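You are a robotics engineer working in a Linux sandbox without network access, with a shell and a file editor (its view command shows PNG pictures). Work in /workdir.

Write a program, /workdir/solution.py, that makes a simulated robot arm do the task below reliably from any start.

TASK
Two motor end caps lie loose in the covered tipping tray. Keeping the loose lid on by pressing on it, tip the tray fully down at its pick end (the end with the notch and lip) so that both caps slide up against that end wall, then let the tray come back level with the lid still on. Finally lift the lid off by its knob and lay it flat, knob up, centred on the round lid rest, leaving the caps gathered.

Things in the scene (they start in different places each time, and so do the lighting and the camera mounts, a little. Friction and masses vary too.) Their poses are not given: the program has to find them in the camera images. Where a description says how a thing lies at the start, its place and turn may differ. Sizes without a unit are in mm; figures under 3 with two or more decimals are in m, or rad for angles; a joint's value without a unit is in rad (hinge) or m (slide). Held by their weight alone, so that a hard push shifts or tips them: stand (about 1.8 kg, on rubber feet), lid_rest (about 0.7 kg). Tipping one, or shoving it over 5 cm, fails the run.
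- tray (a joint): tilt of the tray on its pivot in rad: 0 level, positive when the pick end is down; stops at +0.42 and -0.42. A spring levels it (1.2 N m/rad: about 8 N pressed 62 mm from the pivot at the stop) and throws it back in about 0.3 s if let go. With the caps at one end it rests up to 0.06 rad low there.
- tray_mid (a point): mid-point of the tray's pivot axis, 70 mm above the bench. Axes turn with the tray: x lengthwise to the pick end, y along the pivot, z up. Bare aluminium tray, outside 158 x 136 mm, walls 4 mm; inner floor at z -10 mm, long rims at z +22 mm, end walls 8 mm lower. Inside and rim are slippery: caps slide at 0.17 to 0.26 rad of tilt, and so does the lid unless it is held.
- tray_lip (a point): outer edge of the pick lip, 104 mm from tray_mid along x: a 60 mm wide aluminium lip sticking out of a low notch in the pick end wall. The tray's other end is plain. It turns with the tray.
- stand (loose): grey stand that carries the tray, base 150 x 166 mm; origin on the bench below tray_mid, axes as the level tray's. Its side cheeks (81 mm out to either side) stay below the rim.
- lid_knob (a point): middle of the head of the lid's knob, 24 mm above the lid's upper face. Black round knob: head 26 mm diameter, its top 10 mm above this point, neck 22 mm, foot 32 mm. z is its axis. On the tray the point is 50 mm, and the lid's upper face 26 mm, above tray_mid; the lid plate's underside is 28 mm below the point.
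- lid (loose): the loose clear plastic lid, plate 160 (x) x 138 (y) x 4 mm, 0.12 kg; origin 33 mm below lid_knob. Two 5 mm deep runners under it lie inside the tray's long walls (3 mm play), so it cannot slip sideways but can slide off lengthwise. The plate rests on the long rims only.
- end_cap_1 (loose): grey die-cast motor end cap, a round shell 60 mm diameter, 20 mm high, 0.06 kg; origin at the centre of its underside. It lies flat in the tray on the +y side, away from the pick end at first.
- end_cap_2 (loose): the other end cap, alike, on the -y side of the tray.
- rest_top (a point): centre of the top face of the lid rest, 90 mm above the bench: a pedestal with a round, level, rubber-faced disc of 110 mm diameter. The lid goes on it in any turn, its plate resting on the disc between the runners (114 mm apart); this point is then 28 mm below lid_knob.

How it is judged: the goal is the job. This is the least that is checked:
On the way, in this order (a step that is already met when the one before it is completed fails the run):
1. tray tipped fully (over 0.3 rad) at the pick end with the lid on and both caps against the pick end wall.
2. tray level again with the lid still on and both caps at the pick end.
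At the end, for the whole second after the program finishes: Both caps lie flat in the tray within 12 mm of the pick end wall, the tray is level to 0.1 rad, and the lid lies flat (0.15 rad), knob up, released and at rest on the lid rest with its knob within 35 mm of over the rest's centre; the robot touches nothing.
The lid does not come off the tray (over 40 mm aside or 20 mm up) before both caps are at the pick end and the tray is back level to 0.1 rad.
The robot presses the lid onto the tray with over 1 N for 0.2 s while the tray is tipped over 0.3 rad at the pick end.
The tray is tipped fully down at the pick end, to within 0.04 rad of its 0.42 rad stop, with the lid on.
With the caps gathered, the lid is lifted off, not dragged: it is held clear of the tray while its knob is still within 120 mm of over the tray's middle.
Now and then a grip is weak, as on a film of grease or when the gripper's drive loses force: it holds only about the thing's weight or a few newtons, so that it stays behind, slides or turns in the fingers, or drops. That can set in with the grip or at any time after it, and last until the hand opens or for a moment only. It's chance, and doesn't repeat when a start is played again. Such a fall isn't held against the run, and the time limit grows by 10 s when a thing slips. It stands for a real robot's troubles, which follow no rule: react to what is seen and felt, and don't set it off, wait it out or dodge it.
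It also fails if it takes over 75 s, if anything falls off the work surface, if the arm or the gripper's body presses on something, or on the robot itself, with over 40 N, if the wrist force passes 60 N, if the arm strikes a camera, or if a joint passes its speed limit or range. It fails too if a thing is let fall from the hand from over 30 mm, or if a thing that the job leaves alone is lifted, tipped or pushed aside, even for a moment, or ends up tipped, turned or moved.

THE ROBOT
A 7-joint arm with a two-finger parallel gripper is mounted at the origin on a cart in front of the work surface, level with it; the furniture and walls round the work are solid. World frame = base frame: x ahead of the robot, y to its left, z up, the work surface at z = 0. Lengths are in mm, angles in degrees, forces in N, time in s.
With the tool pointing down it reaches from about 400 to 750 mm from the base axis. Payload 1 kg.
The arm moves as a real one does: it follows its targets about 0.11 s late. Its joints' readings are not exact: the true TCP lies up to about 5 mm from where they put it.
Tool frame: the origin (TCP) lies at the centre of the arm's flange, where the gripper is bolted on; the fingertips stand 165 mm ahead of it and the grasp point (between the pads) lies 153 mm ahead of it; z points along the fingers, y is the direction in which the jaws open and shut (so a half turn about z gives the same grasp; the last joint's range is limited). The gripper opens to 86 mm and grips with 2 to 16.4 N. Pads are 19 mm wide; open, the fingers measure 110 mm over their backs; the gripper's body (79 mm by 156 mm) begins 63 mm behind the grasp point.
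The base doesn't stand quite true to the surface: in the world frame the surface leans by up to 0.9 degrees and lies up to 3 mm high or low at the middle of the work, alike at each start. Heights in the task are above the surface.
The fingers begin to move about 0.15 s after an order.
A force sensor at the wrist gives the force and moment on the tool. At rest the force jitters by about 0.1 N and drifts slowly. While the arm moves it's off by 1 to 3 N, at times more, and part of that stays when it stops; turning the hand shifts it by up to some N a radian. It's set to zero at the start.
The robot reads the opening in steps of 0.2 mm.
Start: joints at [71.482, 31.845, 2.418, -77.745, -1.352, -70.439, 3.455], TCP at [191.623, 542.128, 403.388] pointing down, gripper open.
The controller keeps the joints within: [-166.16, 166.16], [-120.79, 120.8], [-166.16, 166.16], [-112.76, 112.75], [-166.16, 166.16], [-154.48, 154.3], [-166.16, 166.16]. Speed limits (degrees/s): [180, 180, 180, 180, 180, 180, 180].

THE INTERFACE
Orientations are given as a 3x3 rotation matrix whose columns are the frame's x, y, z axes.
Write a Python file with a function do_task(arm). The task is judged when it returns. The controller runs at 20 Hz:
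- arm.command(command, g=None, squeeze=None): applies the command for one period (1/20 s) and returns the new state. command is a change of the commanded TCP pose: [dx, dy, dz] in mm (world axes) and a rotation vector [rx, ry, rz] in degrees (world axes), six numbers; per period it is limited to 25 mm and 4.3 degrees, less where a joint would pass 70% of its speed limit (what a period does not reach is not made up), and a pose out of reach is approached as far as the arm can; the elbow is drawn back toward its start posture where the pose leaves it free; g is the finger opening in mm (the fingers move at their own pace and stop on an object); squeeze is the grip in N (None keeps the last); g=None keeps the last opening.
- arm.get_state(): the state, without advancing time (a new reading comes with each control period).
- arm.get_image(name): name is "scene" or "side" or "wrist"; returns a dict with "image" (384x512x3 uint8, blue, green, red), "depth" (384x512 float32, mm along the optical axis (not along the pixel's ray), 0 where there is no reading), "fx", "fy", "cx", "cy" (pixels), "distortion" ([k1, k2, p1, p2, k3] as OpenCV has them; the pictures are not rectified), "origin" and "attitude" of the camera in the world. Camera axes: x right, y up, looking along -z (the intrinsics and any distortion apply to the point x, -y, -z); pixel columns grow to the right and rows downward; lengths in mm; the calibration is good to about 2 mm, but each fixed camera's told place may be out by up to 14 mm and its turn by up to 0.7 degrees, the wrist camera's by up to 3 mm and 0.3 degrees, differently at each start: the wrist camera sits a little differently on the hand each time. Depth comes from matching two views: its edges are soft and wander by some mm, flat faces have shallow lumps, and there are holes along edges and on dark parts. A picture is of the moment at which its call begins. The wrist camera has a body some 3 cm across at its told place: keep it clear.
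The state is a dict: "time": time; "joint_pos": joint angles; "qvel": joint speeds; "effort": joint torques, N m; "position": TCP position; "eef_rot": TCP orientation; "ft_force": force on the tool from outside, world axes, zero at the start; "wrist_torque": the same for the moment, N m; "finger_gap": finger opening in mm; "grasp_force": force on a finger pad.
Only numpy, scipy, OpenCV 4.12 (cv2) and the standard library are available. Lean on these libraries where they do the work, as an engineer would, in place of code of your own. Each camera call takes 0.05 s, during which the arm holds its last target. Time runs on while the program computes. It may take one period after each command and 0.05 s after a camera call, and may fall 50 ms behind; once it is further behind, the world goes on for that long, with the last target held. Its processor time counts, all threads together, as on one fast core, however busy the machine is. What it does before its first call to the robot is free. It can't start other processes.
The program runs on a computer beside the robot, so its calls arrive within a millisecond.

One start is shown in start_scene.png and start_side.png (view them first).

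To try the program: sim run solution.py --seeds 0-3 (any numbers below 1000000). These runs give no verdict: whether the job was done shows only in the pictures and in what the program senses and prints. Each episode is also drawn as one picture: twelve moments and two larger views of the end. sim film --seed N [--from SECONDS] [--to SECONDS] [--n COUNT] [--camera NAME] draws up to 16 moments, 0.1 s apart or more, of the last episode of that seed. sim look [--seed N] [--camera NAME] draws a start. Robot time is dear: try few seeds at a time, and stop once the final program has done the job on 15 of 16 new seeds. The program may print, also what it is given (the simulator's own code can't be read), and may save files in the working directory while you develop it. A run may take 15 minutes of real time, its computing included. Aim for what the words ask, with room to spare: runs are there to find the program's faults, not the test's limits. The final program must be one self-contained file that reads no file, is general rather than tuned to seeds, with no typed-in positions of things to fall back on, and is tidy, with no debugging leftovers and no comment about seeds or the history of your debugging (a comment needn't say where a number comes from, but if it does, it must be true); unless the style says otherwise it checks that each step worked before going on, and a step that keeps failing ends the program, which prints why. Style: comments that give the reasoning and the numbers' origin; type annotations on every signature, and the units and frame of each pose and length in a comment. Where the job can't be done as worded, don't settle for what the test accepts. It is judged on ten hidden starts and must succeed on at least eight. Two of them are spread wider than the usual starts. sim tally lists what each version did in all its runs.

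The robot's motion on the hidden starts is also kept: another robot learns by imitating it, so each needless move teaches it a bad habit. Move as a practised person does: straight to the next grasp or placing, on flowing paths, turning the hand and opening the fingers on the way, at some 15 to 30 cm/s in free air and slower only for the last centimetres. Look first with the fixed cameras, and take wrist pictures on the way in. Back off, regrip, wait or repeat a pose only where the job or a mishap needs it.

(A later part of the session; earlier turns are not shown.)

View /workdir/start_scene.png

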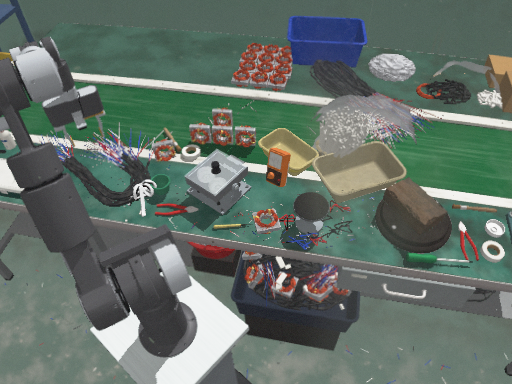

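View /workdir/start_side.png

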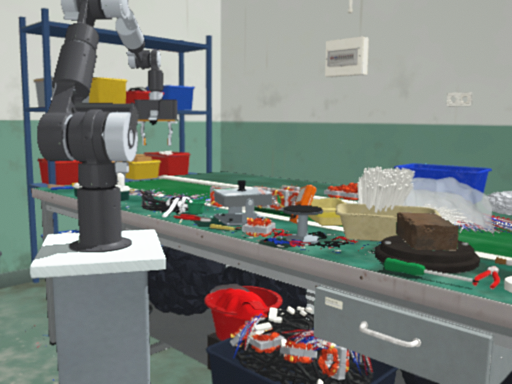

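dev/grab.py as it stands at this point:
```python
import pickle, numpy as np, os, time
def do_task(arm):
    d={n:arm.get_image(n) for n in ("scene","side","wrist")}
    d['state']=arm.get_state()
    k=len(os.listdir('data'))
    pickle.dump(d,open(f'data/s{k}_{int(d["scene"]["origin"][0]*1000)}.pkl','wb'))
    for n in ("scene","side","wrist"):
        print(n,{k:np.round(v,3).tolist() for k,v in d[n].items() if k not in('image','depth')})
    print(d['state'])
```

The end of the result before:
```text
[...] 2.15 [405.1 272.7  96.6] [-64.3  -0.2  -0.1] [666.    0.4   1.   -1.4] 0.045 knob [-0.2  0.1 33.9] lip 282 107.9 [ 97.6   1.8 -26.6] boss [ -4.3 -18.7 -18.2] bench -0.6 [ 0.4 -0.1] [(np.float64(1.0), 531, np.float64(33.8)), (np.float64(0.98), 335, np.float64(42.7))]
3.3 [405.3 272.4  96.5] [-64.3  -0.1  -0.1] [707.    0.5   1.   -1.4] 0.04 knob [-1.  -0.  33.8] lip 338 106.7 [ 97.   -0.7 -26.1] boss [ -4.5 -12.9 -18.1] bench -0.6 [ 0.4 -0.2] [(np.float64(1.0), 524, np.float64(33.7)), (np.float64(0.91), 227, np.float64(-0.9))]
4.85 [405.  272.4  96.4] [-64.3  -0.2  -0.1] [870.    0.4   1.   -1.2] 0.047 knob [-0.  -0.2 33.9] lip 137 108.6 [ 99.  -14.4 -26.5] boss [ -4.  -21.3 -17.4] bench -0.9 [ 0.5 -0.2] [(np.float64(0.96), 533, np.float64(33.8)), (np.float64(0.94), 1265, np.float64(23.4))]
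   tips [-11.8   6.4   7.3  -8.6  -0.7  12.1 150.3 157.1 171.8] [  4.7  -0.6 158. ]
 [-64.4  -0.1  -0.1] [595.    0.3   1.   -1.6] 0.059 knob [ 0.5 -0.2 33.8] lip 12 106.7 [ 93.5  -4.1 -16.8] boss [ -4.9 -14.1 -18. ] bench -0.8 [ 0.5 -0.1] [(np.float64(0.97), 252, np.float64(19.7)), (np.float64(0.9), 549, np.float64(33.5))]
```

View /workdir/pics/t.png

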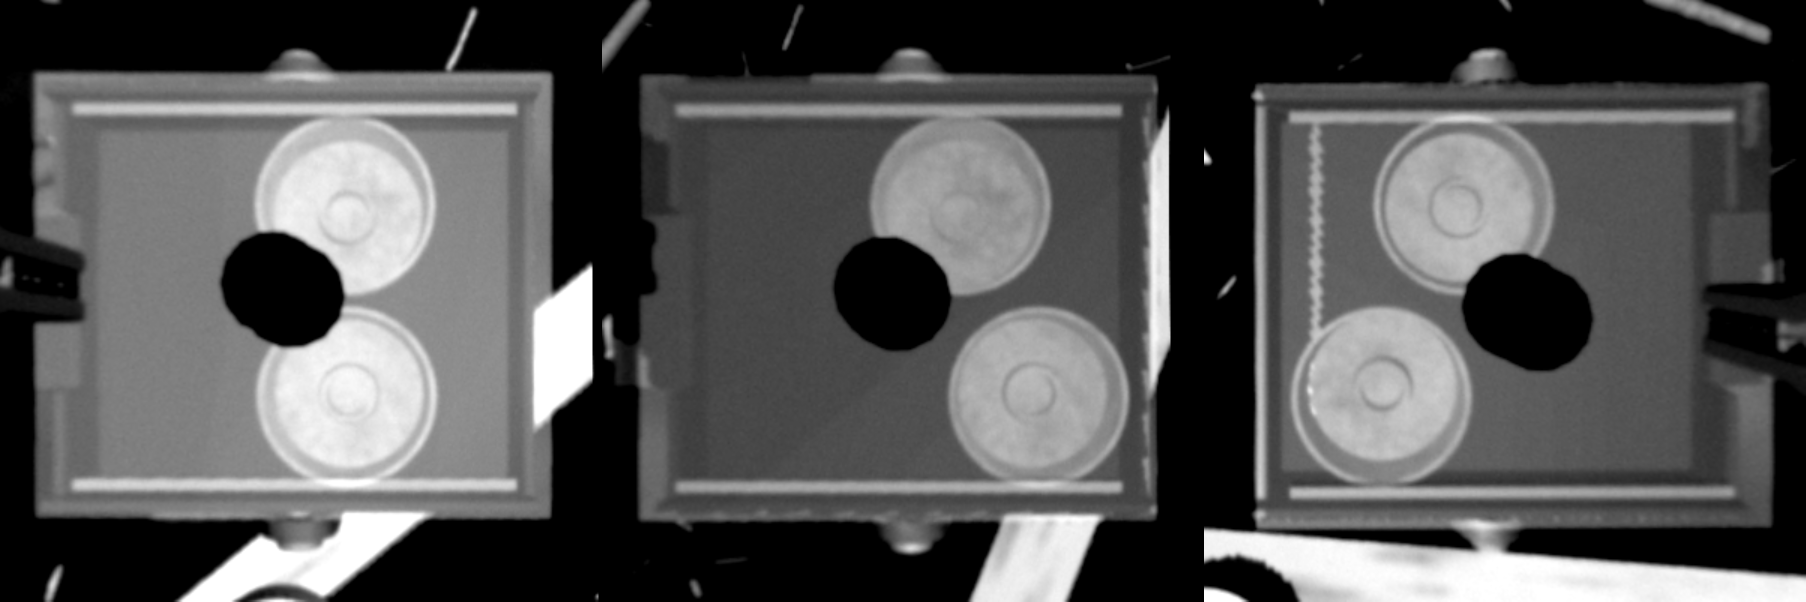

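```bash
cd /workdir; cat > solution.py <<'E'
"""Tip the covered tray to gather the end caps, then move its lid to the lid rest.

1. The scene camera finds the lid, the pick end, the rest and what stands in the way.
2. The shut fingertips press the lid near the pick end and follow its arc round the
   pivot, down to the stop and back. Moving with the lid keeps it in place on the rims.
3. The fingers open, slide round the knob, lift the lid and lay it on the rest.
Wrist pictures taken on the way refine each target and check each step. A lid that
slips from the fingers is looked for and picked up from where it lies.

Units: lengths in mm, times in s, forces in N, angles in rad.
Frames:
  world  the robot's base frame.
  bench  z along the work surface's normal, z = 0 on the surface.
  hand   origin between the fingertips, axes as the tool's (z along the fingers).
  lid    origin at the centre of the upper face, x lengthwise, z towards the knob.
  tray   origin at tray_mid, x to the pick end, y along the pivot.
"""
from __future__ import annotations

from dataclasses import dataclass
from typing import Any, Callable

import cv2
import numpy as np
from scipy.optimize import least_squares
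from scipy.spatial.transform import Rotation

Array = np.ndarray
UP = np.array([0.0, 0.0, 1.0])  # world frame

# The things, from the task's description.
LID_HALF = np.array([80.0, 69.0])  # mm, lid frame: half the plate's length and width
LID_REACH = float(np.linalg.norm(LID_HALF))  # mm from the lid's centre to a corner
PLATE = 4.0  # mm, the plate's thickness
LID_DEPTH = 9.0  # mm from the upper face to the runners' underside
KNOB_TOP = 34.0  # mm, lid frame z
KNOB_WIDTH = 26.0  # mm across the head
LID_ON_TRAY = 26.0  # mm, tray frame z of the lid's upper face
RIM_HEIGHT = 92.0  # mm, bench frame z of the level tray's long rims
TILT_STOP = 0.42  # rad
CAP_RADIUS = 30.0  # mm
CAP_TOP = 10.0  # mm, tray frame z: floor at -10, caps 20 high
CAP_HOME = 45.0  # mm, tray frame x of a cap's centre against the wall at 75
REST_RADIUS = 55.0  # mm
REST_HEIGHT = 90.0  # mm, bench frame z

# The robot, from its description.
PERIOD = 0.05  # s
FINGER_LENGTH = 165.0  # mm from the TCP to the fingertips
START_TCP = np.array([191.623, 542.128, 403.388])  # mm, world frame
TOOL_DOWN = np.diag([1.0, -1.0, -1.0])  # tool axes, world frame, pointing down at zero yaw
MAX_TWIST = np.radians(150)  # hand yaw against the arm's bearing; the last joint ends at 166 deg
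SQUEEZE = 16.4  # N, the most there is: the knob is smooth and sturdy
WORK_RADII = (280.0, 880.0)  # mm from the base axis: the reach, widened by a lid's size
# Boxes round the fingers, the body and the camera: (centre, half size), mm, hand frame.
HAND_BOXES = (((0, 0, -38), (12, 48, 38)), ((0, 0, -190), (40, 78, 115)),
              ((70, 0, -145), (35, 45, 25)))

# Choices.
TRAVEL_SPEED = 260.0  # mm/s in free air
NEAR_SPEED = 150.0  # mm/s on short moves among things
TOUCH_SPEED = 25.0  # mm/s while feeling for a contact
TURN_SPEED = np.radians(75)  # rad/s; the controller allows 86 deg/s
RAMP = 0.4  # s to get up to speed
PRESS_X = 56.0  # mm, tray frame x of the pressing edge: the whole fingertip stays on the plate
TIP_HALF = 8.0  # mm, half a fingertip's width as the wrist camera sees it
CLEAR_TILT = -0.2  # rad: at this point of the arc the tips are 11 mm above a level lid
STOP_FORCE = 11.5  # N; the spring takes at most 1.2 * 0.42 / 0.056 = 9 N at PRESS_X
BUMP_FORCE = 25.0  # N; twice what the job needs, so something is in the way
OPENING = 56.0  # mm: 15 mm of room on each side of the knob's head
GRIP_Z = 10.0  # mm, lid frame z of the fingertips: pads on the head, clear of the foot
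HEADROOM = 30.0  # mm under a carried lid: about as far as it can slide and still be held
LID_TRIES = 5  # picks of the lid that fit into the time limit


class StepFailed(Exception):
    """A step cannot be completed; the message says why."""


class Mishap(Exception):
    """Something went wrong with the lid that a new pick can put right."""


# ---------------------------------------------------------------- geometry

def unit(vector: Array) -> Array:
    """The vector scaled to length one."""
    return vector / np.linalg.norm(vector)


def turn(rotation_vector: Array) -> Array:
    """Rotation matrix of a rotation vector (rad)."""
    return Rotation.from_rotvec(rotation_vector).as_matrix()


def wrap(angle: float) -> float:
    """The angle (rad) brought into -pi..pi."""
    return (angle + np.pi) % (2 * np.pi) - np.pi


def bearing(vector: Array) -> float:
    """Direction (rad) of a vector about the z axis."""
    return float(np.arctan2(vector[1], vector[0]))


def lean(axis: Array, reference: Array = UP) -> float:
    """Angle (rad) between two unit vectors."""
    return float(np.arccos(np.clip(axis @ reference, -1.0, 1.0)))


def box_distance(points: Array, half: Array) -> Array:
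    """Distance (mm) of points from a box of these half sizes centred in their frame."""
    return np.linalg.norm(np.maximum(np.abs(points) - half, 0.0), axis=-1)


@dataclass(frozen=True)
class Frame:
    """A pose: origin (mm) and axes (columns) in a parent frame, the world unless said."""

    origin: Array
    axes: Array

    @staticmethod
    def from_zx(origin: Array, z: Array, x: Array) -> Frame:
        """The frame with this z axis whose x axis is nearest to `x`."""
        y = unit(np.cross(z, x))
        return Frame(origin, np.column_stack([np.cross(y, unit(z)), y, unit(z)]))

    @property
    def x(self) -> Array:
        """Unit x axis, parent frame."""
        return self.axes[:, 0]

    @property
    def z(self) -> Array:
        """Unit z axis, parent frame."""
        return self.axes[:, 2]

    def local(self, points: Array) -> Array:
        """Points (mm) from the parent frame into this one."""
        return (points - self.origin) @ self.axes

    def parent(self, points: Array | list[float]) -> Array:
        """Points (mm) from this frame into the parent frame."""
        return np.asarray(points) @ self.axes.T + self.origin

    def raised(self, height: float) -> Frame:
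        """This frame moved by `height` (mm) along its own z."""
        return Frame(self.origin + height * self.z, self.axes)

    def inverse(self) -> Frame:
        """The parent's pose in this frame."""
        return Frame(-self.origin @ self.axes, self.axes.T)

    def __matmul__(self, child: Frame) -> Frame:
        """A pose given in this frame, expressed in the parent frame."""
        return Frame(self.parent(child.origin), self.axes @ child.axes)


WORLD = Frame(np.zeros(3), np.eye(3))


def thinned(points: Array, count: int) -> Array:
    """At most `count` of the points, evenly picked, to keep the fits quick."""
    return points[::1 + len(points) // count].astype(float)


def fit_plane(points: Array, plane: Frame, bands: tuple[float, ...]) -> Frame | None:
    """Refit a frame's xy plane to the points (mm, its parent frame) in narrowing bands (mm)."""
    for band in bands:
        near = points[np.abs(plane.local(points)[:, 2]) < band]
        if len(near) < 30:
            return None
        normal = np.linalg.eigh(np.cov(near.T))[1][:, 0]
        normal *= np.copysign(1.0, normal @ plane.z)
        origin = plane.origin - normal * ((plane.origin - near.mean(axis=0)) @ normal)
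        plane = Frame.from_zx(origin, normal, plane.x)
    return plane


# ---------------------------------------------------------------- seeing

def square(size: int) -> Array:
    """A square structuring element, `size` pixels wide."""
    return np.ones((size, size), np.uint8)


class View:
    """One camera picture with the geometry to measure in it."""

    _rays: dict[str, Array] = {}  # per camera: each pixel's ray at unit depth, camera frame

    def __init__(self, name: str, picture: dict[str, Any]) -> None:
        self.matrix = np.array([[picture["fx"], 0, picture["cx"]],
                                [0, picture["fy"], picture["cy"]], [0, 0, 1.0]])
        self.distortion = np.array(picture["distortion"], float)
        # World pose with OpenCV's axes: y down, looking along +z.
        self.camera = Frame(np.array(picture["origin"], float),
                            np.array(picture["attitude"]) * [1, -1, -1])
        self.grey = cv2.cvtColor(picture["image"], cv2.COLOR_BGR2GRAY)
        self.depth = np.asarray(picture["depth"], np.float32)  # mm
        self.valid = self.depth > 0
        if name not in self._rays:
            rows, columns = self.depth.shape
            pixels = np.dstack(np.meshgrid(np.arange(columns), np.arange(rows)))
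            flat = cv2.undistortPoints(pixels.reshape(-1, 1, 2).astype(np.float32),
                                       self.matrix, self.distortion)
            self._rays[name] = np.dstack([flat.reshape(rows, columns, 2),
                                          np.ones_like(self.depth)])
        self._cloud = self._rays[name] * self.depth[..., None]  # mm, camera frame

    def points(self, frame: Frame) -> Array:
        """Each pixel's point (mm) in `frame`; meaningless where `valid` is false."""
        camera = frame.inverse() @ self.camera
        return cv2.transform(self._cloud, np.column_stack([camera.axes, camera.origin]))

    def plan(self, layer: Array, frame: Frame, half: int, step: float = 1.0) -> Array:
        """A per-pixel layer redrawn square-on in the frame's xy plane.

        Cell [row, column] lies at (column - half, row - half) * step, mm, in `frame`.
        """
        plane = self.camera.inverse() @ frame
        homography = np.column_stack([plane.axes[:, :2] * step,
                                      plane.parent([-half * step, -half * step, 0.0])])
        maps = cv2.initUndistortRectifyMap(self.matrix, self.distortion,
                                           np.linalg.inv(homography), np.eye(3),
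                                           (2 * half + 1, 2 * half + 1), cv2.CV_32FC1)
        return cv2.remap(layer.astype(np.float32), *maps, cv2.INTER_LINEAR)


def plan_grid(half: int, step: float = 1.0) -> tuple[Array, Array]:
    """The x and y (mm, in the plan's frame) of the cells of `View.plan`."""
    ticks = np.arange(-half, half + 1, dtype=np.float32) * step
    return tuple(np.meshgrid(ticks, ticks))


def fit_bench(view: View, centre: Array, radius: float) -> Frame:
    """The bench frame, from the surface within `radius` (mm) of `centre` (mm, world)."""
    points = view.points(WORLD)[::3, ::3][view.valid[::3, ::3]]
    # The surface's lean and height and the camera's errors add up to under 40 mm.
    near = (np.hypot(*(points[:, :2] - centre[:2]).T) < radius) & (np.abs(points[:, 2]) < 40)
    points = thinned(points[near], 3000)
    counts, edges = np.histogram(points[:, 2], bins=20, range=(-40, 40))
    commonest = np.array([centre[0], centre[1], edges[counts.argmax()] + 2])  # mm, world
    bench = fit_plane(points, Frame(commonest, np.eye(3)), (10, 6, 4, 3, 2.5))
    if bench is None:
        raise StepFailed("the work surface is not in view")
    return bench


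def fit_lid(view: View, guess: Frame, band: float = 15.0) -> Frame | None:
    """The lid's world pose, given one that is within `band` (mm) of it in height.

    Depth shows the clear plate as a solid plane. Its outline counts only where the
    camera sees past it, so the fingers and the picture's border do not bias the fit.
    """
    # Depth noise grows with range: about 0.5 mm at the wrist, 1.6 mm from the scene camera.
    noise = 2.0 + 0.002 * float(np.linalg.norm(guess.origin - view.camera.origin))  # mm
    points = view.points(guess)[::2, ::2][view.valid[::2, ::2]]
    radius = np.hypot(points[:, 0], points[:, 1])
    round_knob = points[(radius > 22) & (radius < 62) & (np.abs(points[:, 2]) < 2 * band)]
    face = fit_plane(guess.parent(thinned(round_knob, 1500)), guess,
                     (band, band / 2, noise, noise))
    if face is None:
        return None

    points = view.points(face)
    near = view.valid & (np.hypot(points[..., 0], points[..., 1]) < LID_REACH + 30)
    flat = (near & (np.abs(points[..., 2]) < noise)).astype(np.uint8)
    flat = cv2.morphologyEx(cv2.morphologyEx(flat, cv2.MORPH_CLOSE, square(3)),
                            cv2.MORPH_OPEN, square(3))
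    count, labels, stats, _ = cv2.connectedComponentsWithStats(flat)
    if count < 2:
        return None
    plate = (labels == 1 + stats[1:, cv2.CC_STAT_AREA].argmax()).astype(np.uint8)
    beyond = cv2.dilate((view.valid & (points[..., 2] < -noise)).astype(np.uint8), square(5))
    border = (plate > cv2.erode(plate, square(3))) & (beyond > 0) & near
    outline = thinned(points[border][:, :2], 400)  # mm, `face` frame
    if len(outline) < 40:
        return None

    def misfit(p: Array) -> Array:
        """Outline's distances (mm) from a plate at x, y, yaw, grown by p[3] (soft edges).

        The weak pull on x and y keeps the guess along an axis whose edges are hidden.
        """
        local = (outline - p[:2]) @ turn(p[2] * UP)[:2, :2]
        return np.r_[(np.abs(local) - LID_HALF - p[3]).max(axis=1), 0.05 * p[:2], p[3]]

    yaw = np.radians(cv2.minAreaRect(outline.astype(np.float32))[2])
    fit = min((least_squares(misfit, [0.0, 0.0, yaw + quarter, 0.0], loss="soft_l1",
                             x_scale=[1, 1, 0.01, 1], ftol=1e-3, max_nfev=15)
               for quarter in (0.0, np.pi / 2)), key=lambda result: result.cost)
    if np.mean(np.abs(fit.fun) < noise) < 0.6 or abs(fit.x[3]) > 2 * noise:
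        return None
    length = face.axes @ turn(fit.x[2] * UP)[:, 0]
    lid = Frame.from_zx(face.parent([fit.x[0], fit.x[1], 0.0]), face.z,
                        length * np.copysign(1.0, length @ guess.x))
    whole_face = face.parent(thinned(points[(plate > 0) & near], 1500))
    return fit_plane(whole_face, lid, (noise,))


def in_reach(view: View, bench: Frame) -> Array:
    """Pixels that show things on the bench in the arm's reach, below the raised hand."""
    world = view.points(WORLD)
    radius = np.hypot(world[..., 0], world[..., 1])
    height = view.points(bench)[..., 2]
    return (view.valid & (radius > WORK_RADII[0]) & (radius < WORK_RADII[1])
            & (height > -30) & (height < 210))


def find_lid(view: View, bench: Frame) -> Frame | None:
    """The lid's world pose wherever it lies knob up: a dark stud on a plate of its size."""
    usable = in_reach(view, bench)
    if not usable.any():
        return None
    world = view.points(WORLD)
    depth = np.where(usable, view.depth, np.float32(1e4))
    depth = np.where(view.valid, depth, cv2.erode(depth, square(5)))  # dark parts have holes
    # A window 55 mm wide fits on the plate but not on the knob, so only the knob stands out.
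    window = int(55 * view.matrix[0, 0] / np.percentile(view.depth[usable], 30)) | 1
    proud = cv2.morphologyEx(depth, cv2.MORPH_BLACKHAT, square(window))  # mm
    studs = ((proud > 18) & (proud < 70) & (view.grey < 100) & (depth < 1e4)).astype(np.uint8)
    count, labels, stats, _ = cv2.connectedComponentsWithStats(
        cv2.morphologyEx(studs, cv2.MORPH_OPEN, square(3)))

    guesses = []
    for label in range(1, count):
        left, top, width, height, pixels = stats[label]
        box = np.s_[max(top - window, 0):top + height + window,
                    max(left - window, 0):left + width + window]
        stud = (labels[box] == label) & usable[box]
        if stud.sum() < 8:
            continue
        area = pixels * (np.median(view.depth[box][stud]) / view.matrix[0, 0]) ** 2
        if not 200 < area < 1500:  # mm^2; the knob's top has 530
            continue
        head = np.median(world[box][stud], axis=0)  # mm, world
        around = thinned(world[box][usable[box] & (labels[box] == 0)], 1500)
        distance = np.linalg.norm(around - head, axis=1)
        around = around[(distance > 35) & (distance < 65)]
        if len(around) < 40:
            continue
        face = fit_plane(around, Frame(np.median(around, axis=0), np.eye(3)), (60, 15, 8, 4))
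        if face is None:
            continue
        x, y, z = face.local(head)
        flatness = np.mean(np.abs(face.local(around)[:, 2]) < 4)
        if KNOB_TOP / 2 < z < KNOB_TOP + 5 and flatness > 0.6:
            guesses.append((flatness, Frame(face.parent([x, y, 0.0]), face.axes)))

    for _, guess in sorted(guesses, key=lambda scored: -scored[0])[:4]:
        lid = fit_lid(view, guess)
        if lid is not None and np.linalg.norm(lid.origin - guess.origin) < 15:
            return lid
    return None


def facing_pick_end(view: View, lid: Frame) -> Frame:
    """The pose (world) of the lid on the tray, turned so that x points to the lip."""
    lip_plane = lid.raised(-LID_ON_TRAY)  # the lip lies about level with the pivot
    height = view.points(lip_plane)[..., 2]
    # For: a surface at the lip's height. Against: a view through. Hidden parts do not vote.
    votes = view.plan(view.valid * ((np.abs(height) < 10) * 1.0 - (height < -20)),
                      lip_plane, 52, 2.0)
    x, y = plan_grid(52, 2.0)
    ahead, behind = (votes[(np.abs(x - middle) <= 6) & (np.abs(y) <= 22)].mean()
                     for middle in (93, -93))  # mm, lid frame: the lip spans 79 to 104
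    if abs(ahead - behind) < 0.2:
        raise StepFailed("the tray's pick end cannot be told from its plain end")
    return Frame.from_zx(lid.origin, lid.z, np.sign(ahead - behind) * lid.x)


def locate_tray(view: View, lid: Frame, bench: Frame) -> Frame:
    """The level tray's world pose. The lid lies a few mm off, so the pivot's ends give x."""
    points = view.points(lid)[view.valid]
    x, y, z = points.T
    hubs = x[(np.abs(x) < 30) & (np.abs(np.abs(y) - 84) < 11) & (z > -30) & (z < -5)]
    offset = float(hubs.mean()) if len(hubs) > 20 else 0.0  # mm, lid frame x
    return Frame.from_zx(lid.parent([offset, 0.0, -LID_ON_TRAY]), bench.z, lid.x)


def find_rest(view: View, bench: Frame) -> Array:
    """rest_top (mm, world): the centre of a free-standing disc of its size and height."""
    step, top = 4.0, bench.raised(REST_HEIGHT)
    level = in_reach(view, bench) & (np.abs(view.points(top)[..., 2]) < 7)
    half = int(WORK_RADII[1] / step)
    radius = np.hypot(*plan_grid(18, step))
    disc = radius < REST_RADIUS - 3
    gap = (radius > REST_RADIUS + 3) & (radius < REST_RADIUS + 17)
    match = cv2.filter2D(view.plan(level, top, half, step), -1,
                         disc / disc.sum() - gap / gap.sum())
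    _, score, _, (column, row) = cv2.minMaxLoc(match)
    if score < 0.6:
        raise StepFailed("the lid rest was not found")
    return top.parent([(column - half) * step, (row - half) * step, 0.0])


def circle_scores(view: View, plane: Frame, lid: Frame, radius: float, half: int) -> Array:
    """How well each cell of a 1 mm plan of `plane` is the centre of a circle seen through
    the lid: +1 for a whole, bright one of this radius (mm), -1 for a dark one."""
    picture = cv2.GaussianBlur(view.plan(view.grey, plane, half), (0, 0), 0.8)
    in_front = cv2.dilate((view.points(lid)[..., 2] > 3).astype(np.uint8), square(7))
    slopes = [cv2.Sobel(picture, -1, 1, 0, scale=1 / 8), cv2.Sobel(picture, -1, 0, 1, scale=1 / 8)]
    # Edges count by their direction rather than their strength, which the lighting changes.
    weight = view.plan(1 - in_front, plane, half) / (np.hypot(*slopes) + 1.0)
    x, y = plan_grid(int(radius) + 3)
    ring = np.exp(-0.5 * (np.hypot(x, y) - radius) ** 2)
    return -sum(cv2.filter2D(slope * weight, -1, ring * along / (radius * ring.sum()),
                             borderType=cv2.BORDER_CONSTANT)
                for slope, along in zip(slopes, (x, y)))


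def tray_tilt(tray: Frame, lid: Frame) -> float:
    """Tilt (rad, pick end down) of the tray under this lid; both poses in the world."""
    return float(np.arctan2(lid.z @ tray.x, lid.z @ tray.z))


def caps_gathered(view: View, tray: Frame, lid: Frame) -> bool:
    """Whether both caps show through the lid at the pick end wall (poses in the world)."""
    tops = Frame.from_zx(tray.origin, lid.z, tray.x).raised(CAP_TOP)
    scores = circle_scores(view, tops, lid, CAP_RADIUS, 90)
    x, y = plan_grid(90)
    for side in (32, -32):  # mm, tray frame y of each cap's lane
        lane = (np.abs(y - side) < 10) & (np.abs(x) < CAP_HOME + 8)
        best = scores[lane].argmax()
        if scores[lane][best] < 0.2 or x[lane][best] < CAP_HOME - 8:
            return False
    return True


def refine_rest(view: View, lid: Frame, rest: Frame) -> Frame | None:
    """The rest's top (world pose) as seen through the held lid, within 20 mm of `rest`."""
    scores = -circle_scores(view, rest, lid, REST_RADIUS, 80)
    x, y = plan_grid(80)
    scores[np.hypot(x, y) > 20] = 0
    if scores.max() < 0.15:
        return None
    best = np.unravel_index(scores.argmax(), scores.shape)
    peak = np.maximum(scores - 0.7 * scores.max(), 0) * (np.hypot(x - x[best], y - y[best]) < 4)
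    centre = [np.average(x, weights=peak), np.average(y, weights=peak), 0.0]
    return Frame(rest.parent(centre), rest.axes)


# ---------------------------------------------------------------- moving

def pose_vector(hand: Frame) -> Array:
    """A hand pose as x, y, z (mm), lean about x and y, and yaw (rad), all world frame.

    The yaw is counted from the arm's bearing, so that a straight line between two
    such vectors never winds the last joint through its end stop.
    """
    axis = np.cross(UP, -hand.z)
    tilt = axis * lean(-hand.z) / max(float(np.linalg.norm(axis)), 1e-9)
    yaw = bearing(turn(-tilt) @ hand.x)
    arm = bearing(hand.origin)
    return np.r_[hand.origin, tilt[:2], arm + wrap(yaw - arm)]


def pose_frame(vector: Array) -> Frame:
    """The inverse of `pose_vector`."""
    return Frame(vector[:3], turn(np.r_[vector[3:5], 0.0]) @ turn(vector[5] * UP) @ TOOL_DOWN)


def twist(hand: Frame) -> float:
    """The hand's yaw (rad) against the arm's bearing, which the last joint has to make."""
    return float(pose_vector(hand)[5] - bearing(hand.origin))


def progress(cruise: float, ramp: float) -> Array:
    """Share of a move made in each period: smooth ramps (s) round a steady speed.

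    `cruise` (s) is how long the move would take at that speed throughout.
    """
    count = int(np.ceil((max(cruise, ramp) + ramp) / PERIOD))
    time = (np.arange(count) + 0.5) * PERIOD
    speed = np.sin(np.pi / 2 * np.minimum(np.minimum(time, time[::-1]) / ramp, 1.0)) ** 2
    return speed / speed.sum()


class Hand:
    """Moves the hand. Moves that overlap in time add up, which rounds the corners and
    lets a picture correct the target without a stop."""

    def __init__(self, arm: Any) -> None:
        self._arm = arm
        self.state = arm.get_state()
        # Commands are relative to the controller's target. That is the nominal start pose,
        # not the first reading, in which the arm sags by some mm.
        self._sent = np.r_[START_TCP - FINGER_LENGTH * UP, 0.0, 0.0, bearing(self.pose.x)]
        self._queue = np.zeros((0, 6))  # changes of the pose vector, one for each period
        self._last = np.zeros(6)  # the change sent last
        self.opening: float | None = None  # mm

    @property
    def pose(self) -> Frame:
        """The measured hand pose, world frame."""
        return Frame(np.array(self.state["position"]),
                     np.array(self.state["eef_rot"])).raised(FINGER_LENGTH)

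    @property
    def goal(self) -> Frame:
        """The hand pose (world) at which the queued moves end."""
        return pose_frame(self._sent + self._queue.sum(axis=0))

    @property
    def force(self) -> Array:
        """Outside force on the hand, N, world axes."""
        return np.array(self.state["ft_force"])

    @property
    def gap(self) -> float:
        """The measured finger opening, mm."""
        return float(self.state["finger_gap"])

    def look(self, camera: str = "wrist") -> tuple[View, Frame]:
        """A picture, and the hand's world pose at its moment."""
        pose = self.pose
        view = View(camera, self._arm.get_image(camera))
        self.state = self._arm.get_state()
        return view, pose

    def add(self, changes: Array) -> None:
        """Add changes of the pose vector, one for each coming period, to those queued."""
        queue = np.zeros((max(len(changes), len(self._queue)), 6))
        queue[:len(self._queue)] += self._queue
        queue[:len(changes)] += changes
        self._queue = queue

    def move(self, target: Frame, speed: float, ramp: float = RAMP) -> None:
        """Start a move of the goal to `target` (world) at up to `speed` (mm/s)."""
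        change = pose_vector(target) - (self._sent + self._queue.sum(axis=0))
        cruise = max(np.linalg.norm(change[:3]) / speed, np.linalg.norm(change[3:]) / TURN_SPEED)
        self.add(np.outer(progress(cruise, ramp), change))

    def step(self) -> None:
        """Send one period of the queued moves."""
        self._last = self._queue[0] if len(self._queue) else np.zeros(6)
        self._queue = self._queue[1:]
        old, new = (pose_frame(vector).raised(-FINGER_LENGTH)
                    for vector in (self._sent, self._sent + self._last))
        rotation = Rotation.from_matrix(new.axes @ old.axes.T).as_rotvec(degrees=True)
        self.state = self._arm.command(np.r_[new.origin - old.origin, rotation],
                                       g=self.opening, squeeze=SQUEEZE)
        self._sent = self._sent + self._last

    def run(self, leave: float = 0.0, stop: Callable[[], bool] | None = None) -> bool:
        """Go on until `leave` (s) of the moves is left, or halt and return True at `stop`."""
        while len(self._queue) * PERIOD > leave + 1e-6:
            self.step()
            if np.linalg.norm(self.force) > BUMP_FORCE:
                self.back_off()
                raise Mishap("the hand bumped into something")
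            if stop is not None and stop():
                self._queue = np.zeros((0, 6))
                return True
        return False

    def wait(self, duration: float, until: Callable[[], bool] | None = None) -> bool:
        """Let up to `duration` (s) pass; True as soon as `until` holds."""
        for _ in range(round(duration / PERIOD)):
            self.step()
            if until is not None and until():
                return True
        return False

    def brake(self) -> None:
        """Drop the queued moves and come to rest within 0.2 s."""
        self._queue = np.outer([0.8, 0.55, 0.3, 0.1], self._last)

    def back_off(self) -> None:
        """Drop the queued moves and give way to the outside force by 10 mm."""
        self._queue = np.zeros((0, 6))
        self.move(Frame(self.pose.origin + 10 * unit(self.force), self.goal.axes), NEAR_SPEED, 0.1)
        self.wait(len(self._queue) * PERIOD)


# ---------------------------------------------------------------- the job

def press_pose(tray: Frame, tilt: float, axes: Array) -> Frame:
    """World pose of the upright hand pressing the lid of a tray tipped by `tilt` (rad).

    The fingertips' uphill edge touches the lid, so that edge follows the arc.
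    """
    edge = turn(np.array([0.0, tilt, 0.0])) @ [PRESS_X, 0.0, LID_ON_TRAY]  # mm, level tray frame
    return Frame(tray.parent(edge + [TIP_HALF, 0.0, 0.0]), axes)


def press_axes(tray: Frame) -> Array:
    """Hand axes (world) for pressing: jaws along the pivot, the camera over the tray."""
    arm = bearing(tray.origin)
    yaw = arm + np.clip(wrap(bearing(-tray.x) - arm), -MAX_TWIST, MAX_TWIST)
    return turn(yaw * UP) @ TOOL_DOWN


def turns_by_size() -> list[float]:
    """Yaw changes (rad) in steps of 15 degrees round the circle, smallest first."""
    return sorted(np.radians(np.arange(-180, 180, 15)), key=abs)


class Job:
    """The steps of the job and what they learn about the scene."""

    def __init__(self, arm: Any) -> None:
        self.hand = Hand(arm)
        view, _ = self.hand.look("scene")
        bench = fit_bench(view, WORLD.origin, WORK_RADII[1])
        lid = find_lid(view, bench)
        if lid is None:
            raise StepFailed("the lid was not found")
        lid = facing_pick_end(view, lid)

        def on_bench(points: Array) -> Array:
            """World points (mm) with their height over the bench as z, which takes
            the camera's error in height out."""
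            return np.concatenate([points[..., :2], bench.local(points)[..., 2:]], axis=-1)

        self.lid = Frame.from_zx(on_bench(lid.origin), UP, lid.x)  # world
        self.tray = self.lid.raised(-LID_ON_TRAY)  # world, as if level
        self.rest = Frame(on_bench(find_rest(view, bench)), np.eye(3))  # world
        things = on_bench(view.points(WORLD)[in_reach(view, bench)])
        # The lid will not stay where it is; the tray under it will.
        things[box_distance(self.lid.local(things)[:, :2], LID_HALF) < 5, 2] = RIM_HEIGHT
        self.things = things[things[:, 2] > 25]  # mm, world: all that could be in the way

    def run(self) -> None:
        """Do the job."""
        self.reach_tray()
        self.tip_tray()
        for attempt in range(LID_TRIES):
            try:
                if attempt == 0:
                    self.slide_round_knob()
                else:
                    self.reach_loose_lid()
                self.grip_knob()
                self.lay_down(self.carry(self.lift()))
                self.let_go_and_check()
                return
            except Mishap as mishap:
                print(f"{self.hand.state['time']:.1f} s: {mishap}")
        raise StepFailed(f"the lid was not on its rest after {LID_TRIES} picks")

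    # -- tipping

    def reach_tray(self) -> None:
        """Go to just above the pressing point, measuring the tray on the way down."""
        hand = self.hand
        hand.opening = 0.0
        touch = press_pose(self.tray, CLEAR_TILT, press_axes(self.tray))
        # From 80 mm up the wrist camera sees the whole lid, the lip and the pivot's ends.
        hand.move(touch.raised(-80), TRAVEL_SPEED)
        hand.run(leave=0.35)
        hand.move(touch, NEAR_SPEED * 0.8)
        hand.run(leave=0.7)

        view, _ = hand.look()
        lid = fit_lid(view, self.lid)
        if lid is None:
            raise StepFailed("the wrist camera does not see the lid on the tray")
        lid = facing_pick_end(view, lid)
        if lid.x @ self.lid.x < 0:
            raise StepFailed("the cameras disagree about the pick end")
        # The scene camera's error is much the same for everything it saw.
        error = lid.origin - self.lid.origin  # mm, world
        self.things += error
        self.rest = Frame(self.rest.origin + error, self.rest.axes)
        self.lid = lid
        self.tray = locate_tray(view, lid, fit_bench(view, lid.origin, 250))
        hand.move(press_pose(self.tray, CLEAR_TILT, press_axes(self.tray)), NEAR_SPEED, 0.25)
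        hand.run(leave=0.2)

    def follow_arc(self, start: float, end: float, rate: float, ramp: float) -> None:
        """Queue the fingertips' arc between two tilts (rad) at `rate` (rad/s)."""
        tilts = start + (end - start) * np.cumsum(np.r_[0, progress(abs(end - start) / rate, ramp)])
        path = [press_pose(self.tray, tilt, TOOL_DOWN).origin for tilt in tilts]
        self.hand.add(np.pad(np.diff(path, axis=0), ((0, 0), (0, 3))))

    def goal_tilt(self) -> float:
        """The tilt (rad) on the arc at which the hand's queued moves end."""
        x, _, z = self.tray.local(self.hand.goal.origin)
        return float(np.arctan2(LID_ON_TRAY, PRESS_X) - np.arctan2(z, x - TIP_HALF))

    def see_lid_on_tray(self, tilt: float) -> tuple[float, bool]:
        """Find the lid near this tilt (rad): the true tilt, and whether the caps are home."""
        view, _ = self.hand.look()
        tipped = self.tray @ Frame(np.zeros(3), turn(np.array([0.0, tilt, 0.0])))
        lid = fit_lid(view, tipped.raised(LID_ON_TRAY))
        if lid is None or np.linalg.norm(lid.origin - self.tray.origin) > LID_ON_TRAY + 8:
            raise StepFailed("the lid has slid along the tray")
        self.lid = lid
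        return tray_tilt(self.tray, lid), caps_gathered(view, self.tray, lid)

    def press_to_stop(self) -> None:
        """Press the tray down until it is felt and seen at its stop with the caps home."""
        hand = self.hand
        normal = self.tray.axes @ [np.sin(TILT_STOP), 0.0, np.cos(TILT_STOP)]  # world
        idle = hand.force
        self.follow_arc(CLEAR_TILT, TILT_STOP - 0.05, 0.7, 0.25)
        hand.run(leave=0.15)
        for force in (STOP_FORCE, STOP_FORCE + 2, STOP_FORCE + 4):
            # The arm gives under load, so the target may have to go well past the stop.
            self.follow_arc(self.goal_tilt(), TILT_STOP + 0.2, 0.2, 0.1)
            hand.run(stop=lambda: (hand.force - idle) @ normal > force)
            hand.wait(0.2)  # the caps have been sliding since 0.26 rad and need 0.4 s in all
            tilt, gathered = self.see_lid_on_tray(TILT_STOP)
            if tilt > TILT_STOP - 0.025 and gathered:
                return
        raise StepFailed(f"the tray tipped to {tilt:.2f} rad and the caps are "
                         f"{'' if gathered else 'not '}at the pick end")

    def tip_tray(self) -> None:
        """Tip the tray fully, then let it come back under the fingertips."""
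        try:
            self.press_to_stop()
        finally:  # also after a failure: let go, the spring would throw the lid off
            self.follow_arc(self.goal_tilt(), CLEAR_TILT, 0.7, 0.25)
            self.hand.run(leave=0.1)
        self.hand.opening = OPENING
        self.hand.run()
        tilt, gathered = self.see_lid_on_tray(0.03)
        if abs(tilt) > 0.09 or not gathered:
            raise StepFailed(f"the tray came back to {tilt:.2f} rad and the caps are "
                             f"{'' if gathered else 'not '}at the pick end")

    # -- picking the lid

    def grip_pose(self, heading: Array) -> Frame:
        """World pose of the hand on the knob, with its x axis towards `heading` (world).

        It follows the knob's lean up to 30 degrees, which keeps the body off the bench.
        """
        slope = np.cross(UP, self.lid.z)
        limit = min(lean(self.lid.z), np.radians(30)) / max(float(np.linalg.norm(slope)), 1e-9)
        axis = turn(slope * limit) @ UP
        head = self.lid.parent([0.0, 0.0, KNOB_TOP - 10])  # mm, world: lid_knob
        return Frame.from_zx(head - (KNOB_TOP - 10 - GRIP_Z) * axis, -axis, heading)

    def slide_round_knob(self) -> None:
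        """From the pressing point the open fingers pass level to either side of the knob."""
        hand = self.hand
        if hand.gap < 15 and not hand.wait(0.6, until=lambda: hand.gap >= 15):
            raise StepFailed("the fingers do not open")
        hand.move(self.grip_pose(hand.goal.x), NEAR_SPEED, 0.3)
        hand.run(leave=0.05)

    def grip_knob(self) -> None:
        """Shut the fingers and check that they hold something of the head's width."""
        hand = self.hand
        hand.opening = 0.0
        gaps = [hand.gap]

        def settled() -> bool:
            """The fingers have closed in and stand still."""
            gaps.append(hand.gap)
            return gaps[-1] < KNOB_WIDTH + 8 and abs(gaps[-1] - gaps[-2]) < 0.5

        if not hand.wait(1.2, until=settled) or self.lid_lost():
            raise Mishap("the fingers missed the knob")

    def lid_lost(self) -> bool:
        """Whether the fingers have closed further than even the knob's 22 mm neck allows."""
        return self.hand.gap < KNOB_WIDTH - 6

    def hold_on(self, leave: float) -> None:
        """Go on with the queued moves, as `Hand.run`, unless the lid is lost."""
        if self.hand.run(leave, stop=self.lid_lost):
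            self.hand.brake()
            raise Mishap("the lid slipped from the fingers")

    def highest_on_way(self, start: Array, end: Array, radius: float) -> float:
        """World z (mm) of the highest thing within `radius` (mm) of a line in the world."""
        way, offsets = (end - start)[:2], self.things[:, :2] - start[:2]
        along = np.clip(offsets @ way / max(way @ way, 1.0), 0.0, 1.0)
        heights = self.things[np.linalg.norm(offsets - np.outer(along, way), axis=1) < radius, 2]
        # The fifth highest point, since single depth readings stray.
        return float(np.sort(np.r_[np.zeros(5), heights])[-5])

    def lift(self) -> Frame:
        """Lift the lid straight up to its carrying height; its pose in the hand frame."""
        hand = self.hand
        grip = hand.goal
        expected = hand.pose.inverse() @ self.lid
        height = max(self.highest_on_way(self.lid.origin, self.rest.origin, LID_REACH + 15),
                     self.rest.origin[2]) + HEADROOM + LID_DEPTH  # mm, world z of the lid
        rise = max(height - self.lid.origin[2], HEADROOM)
        hand.move(Frame(grip.origin + rise * UP, grip.axes), TRAVEL_SPEED * 0.8, 0.3)
        self.hold_on(leave=0.15)

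        view, pose = hand.look()
        lid = fit_lid(view, pose @ expected, band=20)
        held = None if lid is None else pose.inverse() @ lid
        # Slid by over 12 mm, the knob has less than its head's upper half between the pads.
        if held is not None and held.origin[2] < expected.origin[2] + 12:
            return held
        if not self.lid_lost():
            self.feel_down(hand.goal.origin[2] - grip.origin[2], 2.5 * TOUCH_SPEED)
        raise Mishap("the lid did not come up with the hand")

    # -- placing the lid

    def place_pose(self, held: Frame, heading: Array) -> Frame:
        """World pose of the hand that has the lid (`held`, hand frame) flat and centred
        on the rest, with the lid's length towards `heading` (world)."""
        lid = Frame.from_zx(self.rest.origin, self.rest.z, heading).raised(PLATE)
        return lid @ held.inverse()

    def choose_heading(self, held: Frame) -> Array:
        """The least turn of the lid that keeps it 25 mm from the rest's tall neighbours,
        or else the roomiest one; the lid's x axis, world frame."""
        x, y, z = self.rest.local(self.things).T
        radius = np.hypot(x, y)
        tall = self.things[(radius > REST_RADIUS + 20) & (radius < LID_REACH + 40) & (z > -15)]
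        options = []
        for change in turns_by_size():
            heading = turn(change * UP) @ (self.hand.goal @ held).x
            pose = self.place_pose(held, heading)
            if abs(twist(pose)) < MAX_TWIST and abs(
                    pose_vector(pose)[5] - pose_vector(self.hand.goal)[5] - change) < np.pi:
                room = box_distance((pose @ held).local(tall)[:, :2], LID_HALF).min(initial=25.0)
                options.append((room, heading))
        return max(options, key=lambda option: option[0])[1]

    def carry(self, held: Frame) -> Frame:
        """Carry the lid (`held`, hand frame) over the rest and start down; its new pose
        in the hand frame.

        The runners leave 2 mm on each side of the disc. One picture shows both lid
        and disc, so the errors of the camera's mount and of the joints cancel.
        """
        hand = self.hand
        heading = self.choose_heading(held)
        place = self.place_pose(held, heading)
        hand.move(Frame(np.r_[place.origin[:2], hand.goal.origin[2]], place.axes), TRAVEL_SPEED)
        self.hold_on(leave=0.2)
        hand.move(Frame(place.origin + HEADROOM * UP, place.axes), NEAR_SPEED, 0.25)
        self.hold_on(leave=0.25)

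        view, pose = hand.look()
        lid = fit_lid(view, pose @ held, band=25) or pose @ held
        rest = fit_bench(view, self.rest.origin, 220).raised(REST_HEIGHT)
        self.rest = refine_rest(view, lid, rest) or rest
        held = pose.inverse() @ lid
        place = self.place_pose(held, heading)
        # The runners hang 5 mm below the plate and must be in line before they get there.
        hand.move(Frame(place.origin + 9 * UP, place.axes), NEAR_SPEED, 0.2)
        self.hold_on(leave=0.1)
        return held

    def feel_down(self, depth: float, speed: float) -> bool:
        """Lower the held lid by up to `depth` (mm) at `speed` (mm/s); True once it is borne."""
        hand = self.hand
        forces = [hand.force[2]]

        def borne() -> bool:
            """The lid's 1.2 N are off the hand and it pushes by more than the sensor's noise."""
            forces.append(hand.force[2])
            return forces[-1] - np.median(forces) > 3.0

        hand.move(Frame(hand.goal.origin - depth * UP, hand.goal.axes), speed, 0.1)
        return hand.run(stop=lambda: borne() or self.lid_lost())

    def lay_down(self, held: Frame) -> None:
        """Lower the lid (`held`, hand frame) until the rest bears it."""
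        if not self.feel_down(22.0, TOUCH_SPEED):
            print("the rest was not felt under the lid")
        self.lid = self.hand.pose @ held

    def let_go(self, rise: float) -> None:
        """Open the fingers and draw the hand back by `rise` (mm) along them."""
        hand = self.hand
        hand.opening = OPENING
        if not hand.wait(1.0, until=lambda: hand.gap > KNOB_WIDTH + 6):
            raise StepFailed("the fingers do not open")
        hand.move(hand.goal.raised(-rise), NEAR_SPEED, 0.3)
        hand.run()

    def let_go_and_check(self) -> None:
        """Leave the lid and see that its plate lies on the disc."""
        self.let_go(60.0)
        view, _ = self.hand.look()
        lid = fit_lid(view, Frame.from_zx(self.rest.origin, self.rest.z, self.lid.x).raised(PLATE))
        if lid is None:
            raise Mishap("the lid is not on the rest")
        # A runner on the disc would tilt the lid by 5 / 112 = 0.045 rad.
        offset, tilt = np.hypot(*self.rest.local(lid.origin)[:2]), lean(lid.z, self.rest.z)
        if offset > 12 or tilt > 0.03:
            raise Mishap(f"the lid lies {offset:.0f} mm off centre, tilted {tilt:.3f} rad")
        print(f"done: the lid lies {offset:.1f} mm off centre, tilted {tilt:.3f} rad")

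    # -- after a mishap

    def search_lid(self) -> Frame:
        """The loose lid's world pose: by the wrist camera, the scene's, or from higher up."""
        hand = self.hand
        for _ in range(3):
            for camera in ("wrist", "scene"):
                view, _ = hand.look(camera)
                bench = fit_bench(view, hand.pose.origin, 400)
                lid = find_lid(view, bench)
                if lid is not None:
                    return lid
            hand.move(Frame(hand.goal.origin + 60 * UP, hand.goal.axes), TRAVEL_SPEED)
            hand.run()
        raise StepFailed("the lid was not found lying knob up")

    def choose_grip(self) -> Frame:
        """The hand's world pose on the loose lid's knob: little turn, room for the hand,
        and jaws square to the knob."""
        x, y, z = self.lid.local(self.things).T
        near = self.things[(np.hypot(x, y) < 200) & (z > GRIP_Z)]
        now = pose_vector(self.hand.goal)[5]
        options = []
        for change in turns_by_size():
            pose = self.grip_pose(turn(change * UP) @ self.hand.goal.x)
            if abs(twist(pose)) < MAX_TWIST:
                local = pose.local(near)
                room = min(box_distance(local - centre, np.array(half)).min(initial=20.0)
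                           for centre, half in HAND_BOXES)
                skew = abs(pose.axes[:, 1] @ self.lid.z)
                # A radian of turn is worth 4 mm of room, or 0.05 rad of skew.
                options.append((room - 4 * abs(pose_vector(pose)[5] - now) - 80 * skew, pose))
        return max(options, key=lambda option: option[0])[1]

    def reach_loose_lid(self) -> None:
        """Open the hand, find the lid where it has come to rest, and go down to its knob."""
        hand = self.hand
        if not self.lid_lost() and hand.gap < KNOB_WIDTH + 10:
            self.let_go(40.0)
        if hand.opening != OPENING:
            hand.opening = OPENING
            hand.wait(0.6)  # the fingers open and a fallen lid stops bouncing
        self.lid = self.search_lid()
        grip = self.choose_grip()
        if np.hypot(*grip.local(hand.goal.origin)[:2]) > 10 or lean(grip.x, hand.goal.x) > 0.2:
            above = grip.raised(-50).origin  # mm, world
            safe = max(self.highest_on_way(hand.goal.origin, above, 60) + 20, above[2],
                       self.lid.origin[2] + KNOB_TOP + 20)  # mm, world z of the fingertips
            if hand.goal.origin[2] < safe:
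                hand.move(Frame(np.r_[hand.goal.origin[:2], safe], hand.goal.axes), NEAR_SPEED)
                hand.run(leave=0.25)
            hand.move(Frame(np.r_[above[:2], safe], grip.axes), TRAVEL_SPEED)
            hand.run(leave=0.25)
            hand.move(grip.raised(-50), TRAVEL_SPEED * 0.8, 0.3)
            hand.run(leave=0.15)
            lid = fit_lid(hand.look()[0], self.lid, band=25)
            if lid is None:
                raise Mishap("the lid is not where it was seen")
            self.lid = lid
            grip = self.grip_pose(grip.x)
        hand.move(grip, NEAR_SPEED * 0.7, 0.3)
        hand.run()


def do_task(arm: Any) -> None:
    """Gather the caps by tipping the covered tray, then lay the lid on its rest."""
    try:
        Job(arm).run()
    except (StepFailed, Mishap) as reason:
        print(f"stopped: {reason}")
E
cat > dev/mk.py <<'E'
# builds dev/logged.py = solution + recording wrapper (+ optional injected fault)
import sys
src=open('solution.py').read()
extra=sys.argv[1] if len(sys.argv)>1 else ''
open('dev/logged.py','w').write(src+'''
import pickle as _p
_real=do_task
class _W:
    def __init__(s,a): s.a=a;s.log=[];s.ims=[];s.held=None;s.mem={}
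    def get_state(s): return s.a.get_state()
    def get_image(s,n):
        st=s.a.get_state();im=s.a.get_image(n);s.ims.append((n,im,st));return im
    def command(s,c,g=None,squeeze=None):
        g,squeeze=fault(s,s.a.get_state(),g,squeeze)
        st=s.a.command(c,g=g,squeeze=squeeze);s.log.append((np.array(c),g,st));return st
def fault(s,st,g,q): return g,q
'''+(open(extra).read() if extra else '')+'''
def do_task(arm):
    w=_W(arm)
    try: _real(w)
    finally:
        k=int(-w.ims[0][1]["origin"][0]*1000);print("key",k)
        w.get_image("scene");w.get_image("side")
        _p.dump((w.log,w.ims),open(f"data/r_{k}.pkl","wb"))
''')
E
cat > dev/t2.py <<'E'
import sys,pickle,glob,time; sys.path.insert(0,'.')
from solution import *
np.set_printoptions(precision=1,suppress=True,linewidth=200)
class A:
    def __init__(s,d):s.d=d
    def get_state(s):return s.d['state']
    def get_image(s,n):return s.d[n]
for f in sorted(glob.glob('data/s*')):
    d=pickle.load(open(f,'rb'));t=time.time();j=Job(A(d));t=time.time()-t
    x,y,z=j.rest.local(j.things).T;r=np.hypot(x,y)
    print(f,j.lid.origin,round(np.degrees(bearing(j.lid.x))),j.rest.origin,round(t,2),j.highest_on_way(j.lid.origin,j.rest.origin,120),r[(r>75)&(z>-15)].min())
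E
python3 dev/t2.py
```

```text
data/s0_-144409.pkl [472.5 233.5  96.1] -172 [ 537.  -168.5   90. ] 0.3 128.78648009756503 104.47844562567758
data/s1_-151634.pkl [393.9 281.9  96.2] -65 [ 544.4 -160.7   90. ] 0.3 94.84255659245255 102.09787604592086
data/s2_-124804.pkl [462.9 293.8  96.4] 159 [ 548.3 -144.3   90. ] 0.25 125.25567570611273 94.26607937720179
data/s3_-139453.pkl [387.5 306.2  97.3] 140 [ 568.2 -171.3   90. ] 0.22 96.39231153901095 87.9493460807429
data/s4_-124673.pkl [454.6 239.   96.8] -43 [ 516.1 -107.9   90. ] 0.22 94.33060594004002 116.69294354816219
data/s5_-133700.pkl [476.6 285.4  95.9] -76 [560.7 -23.4  90. ] 0.24 127.1349825108853 87.42262976533135
data/s6_-133724.pkl [457.3 246.7  96.6] -150 [ 505.  -139.7   90. ] 0.23 115.1030256856196 118.31283030273035
data/s7_-160522.pkl [463.8 295.4  96.8] -98 [ 545.  -128.1   90. ] 0.2 128.3726659029353 83.95391296998366
```

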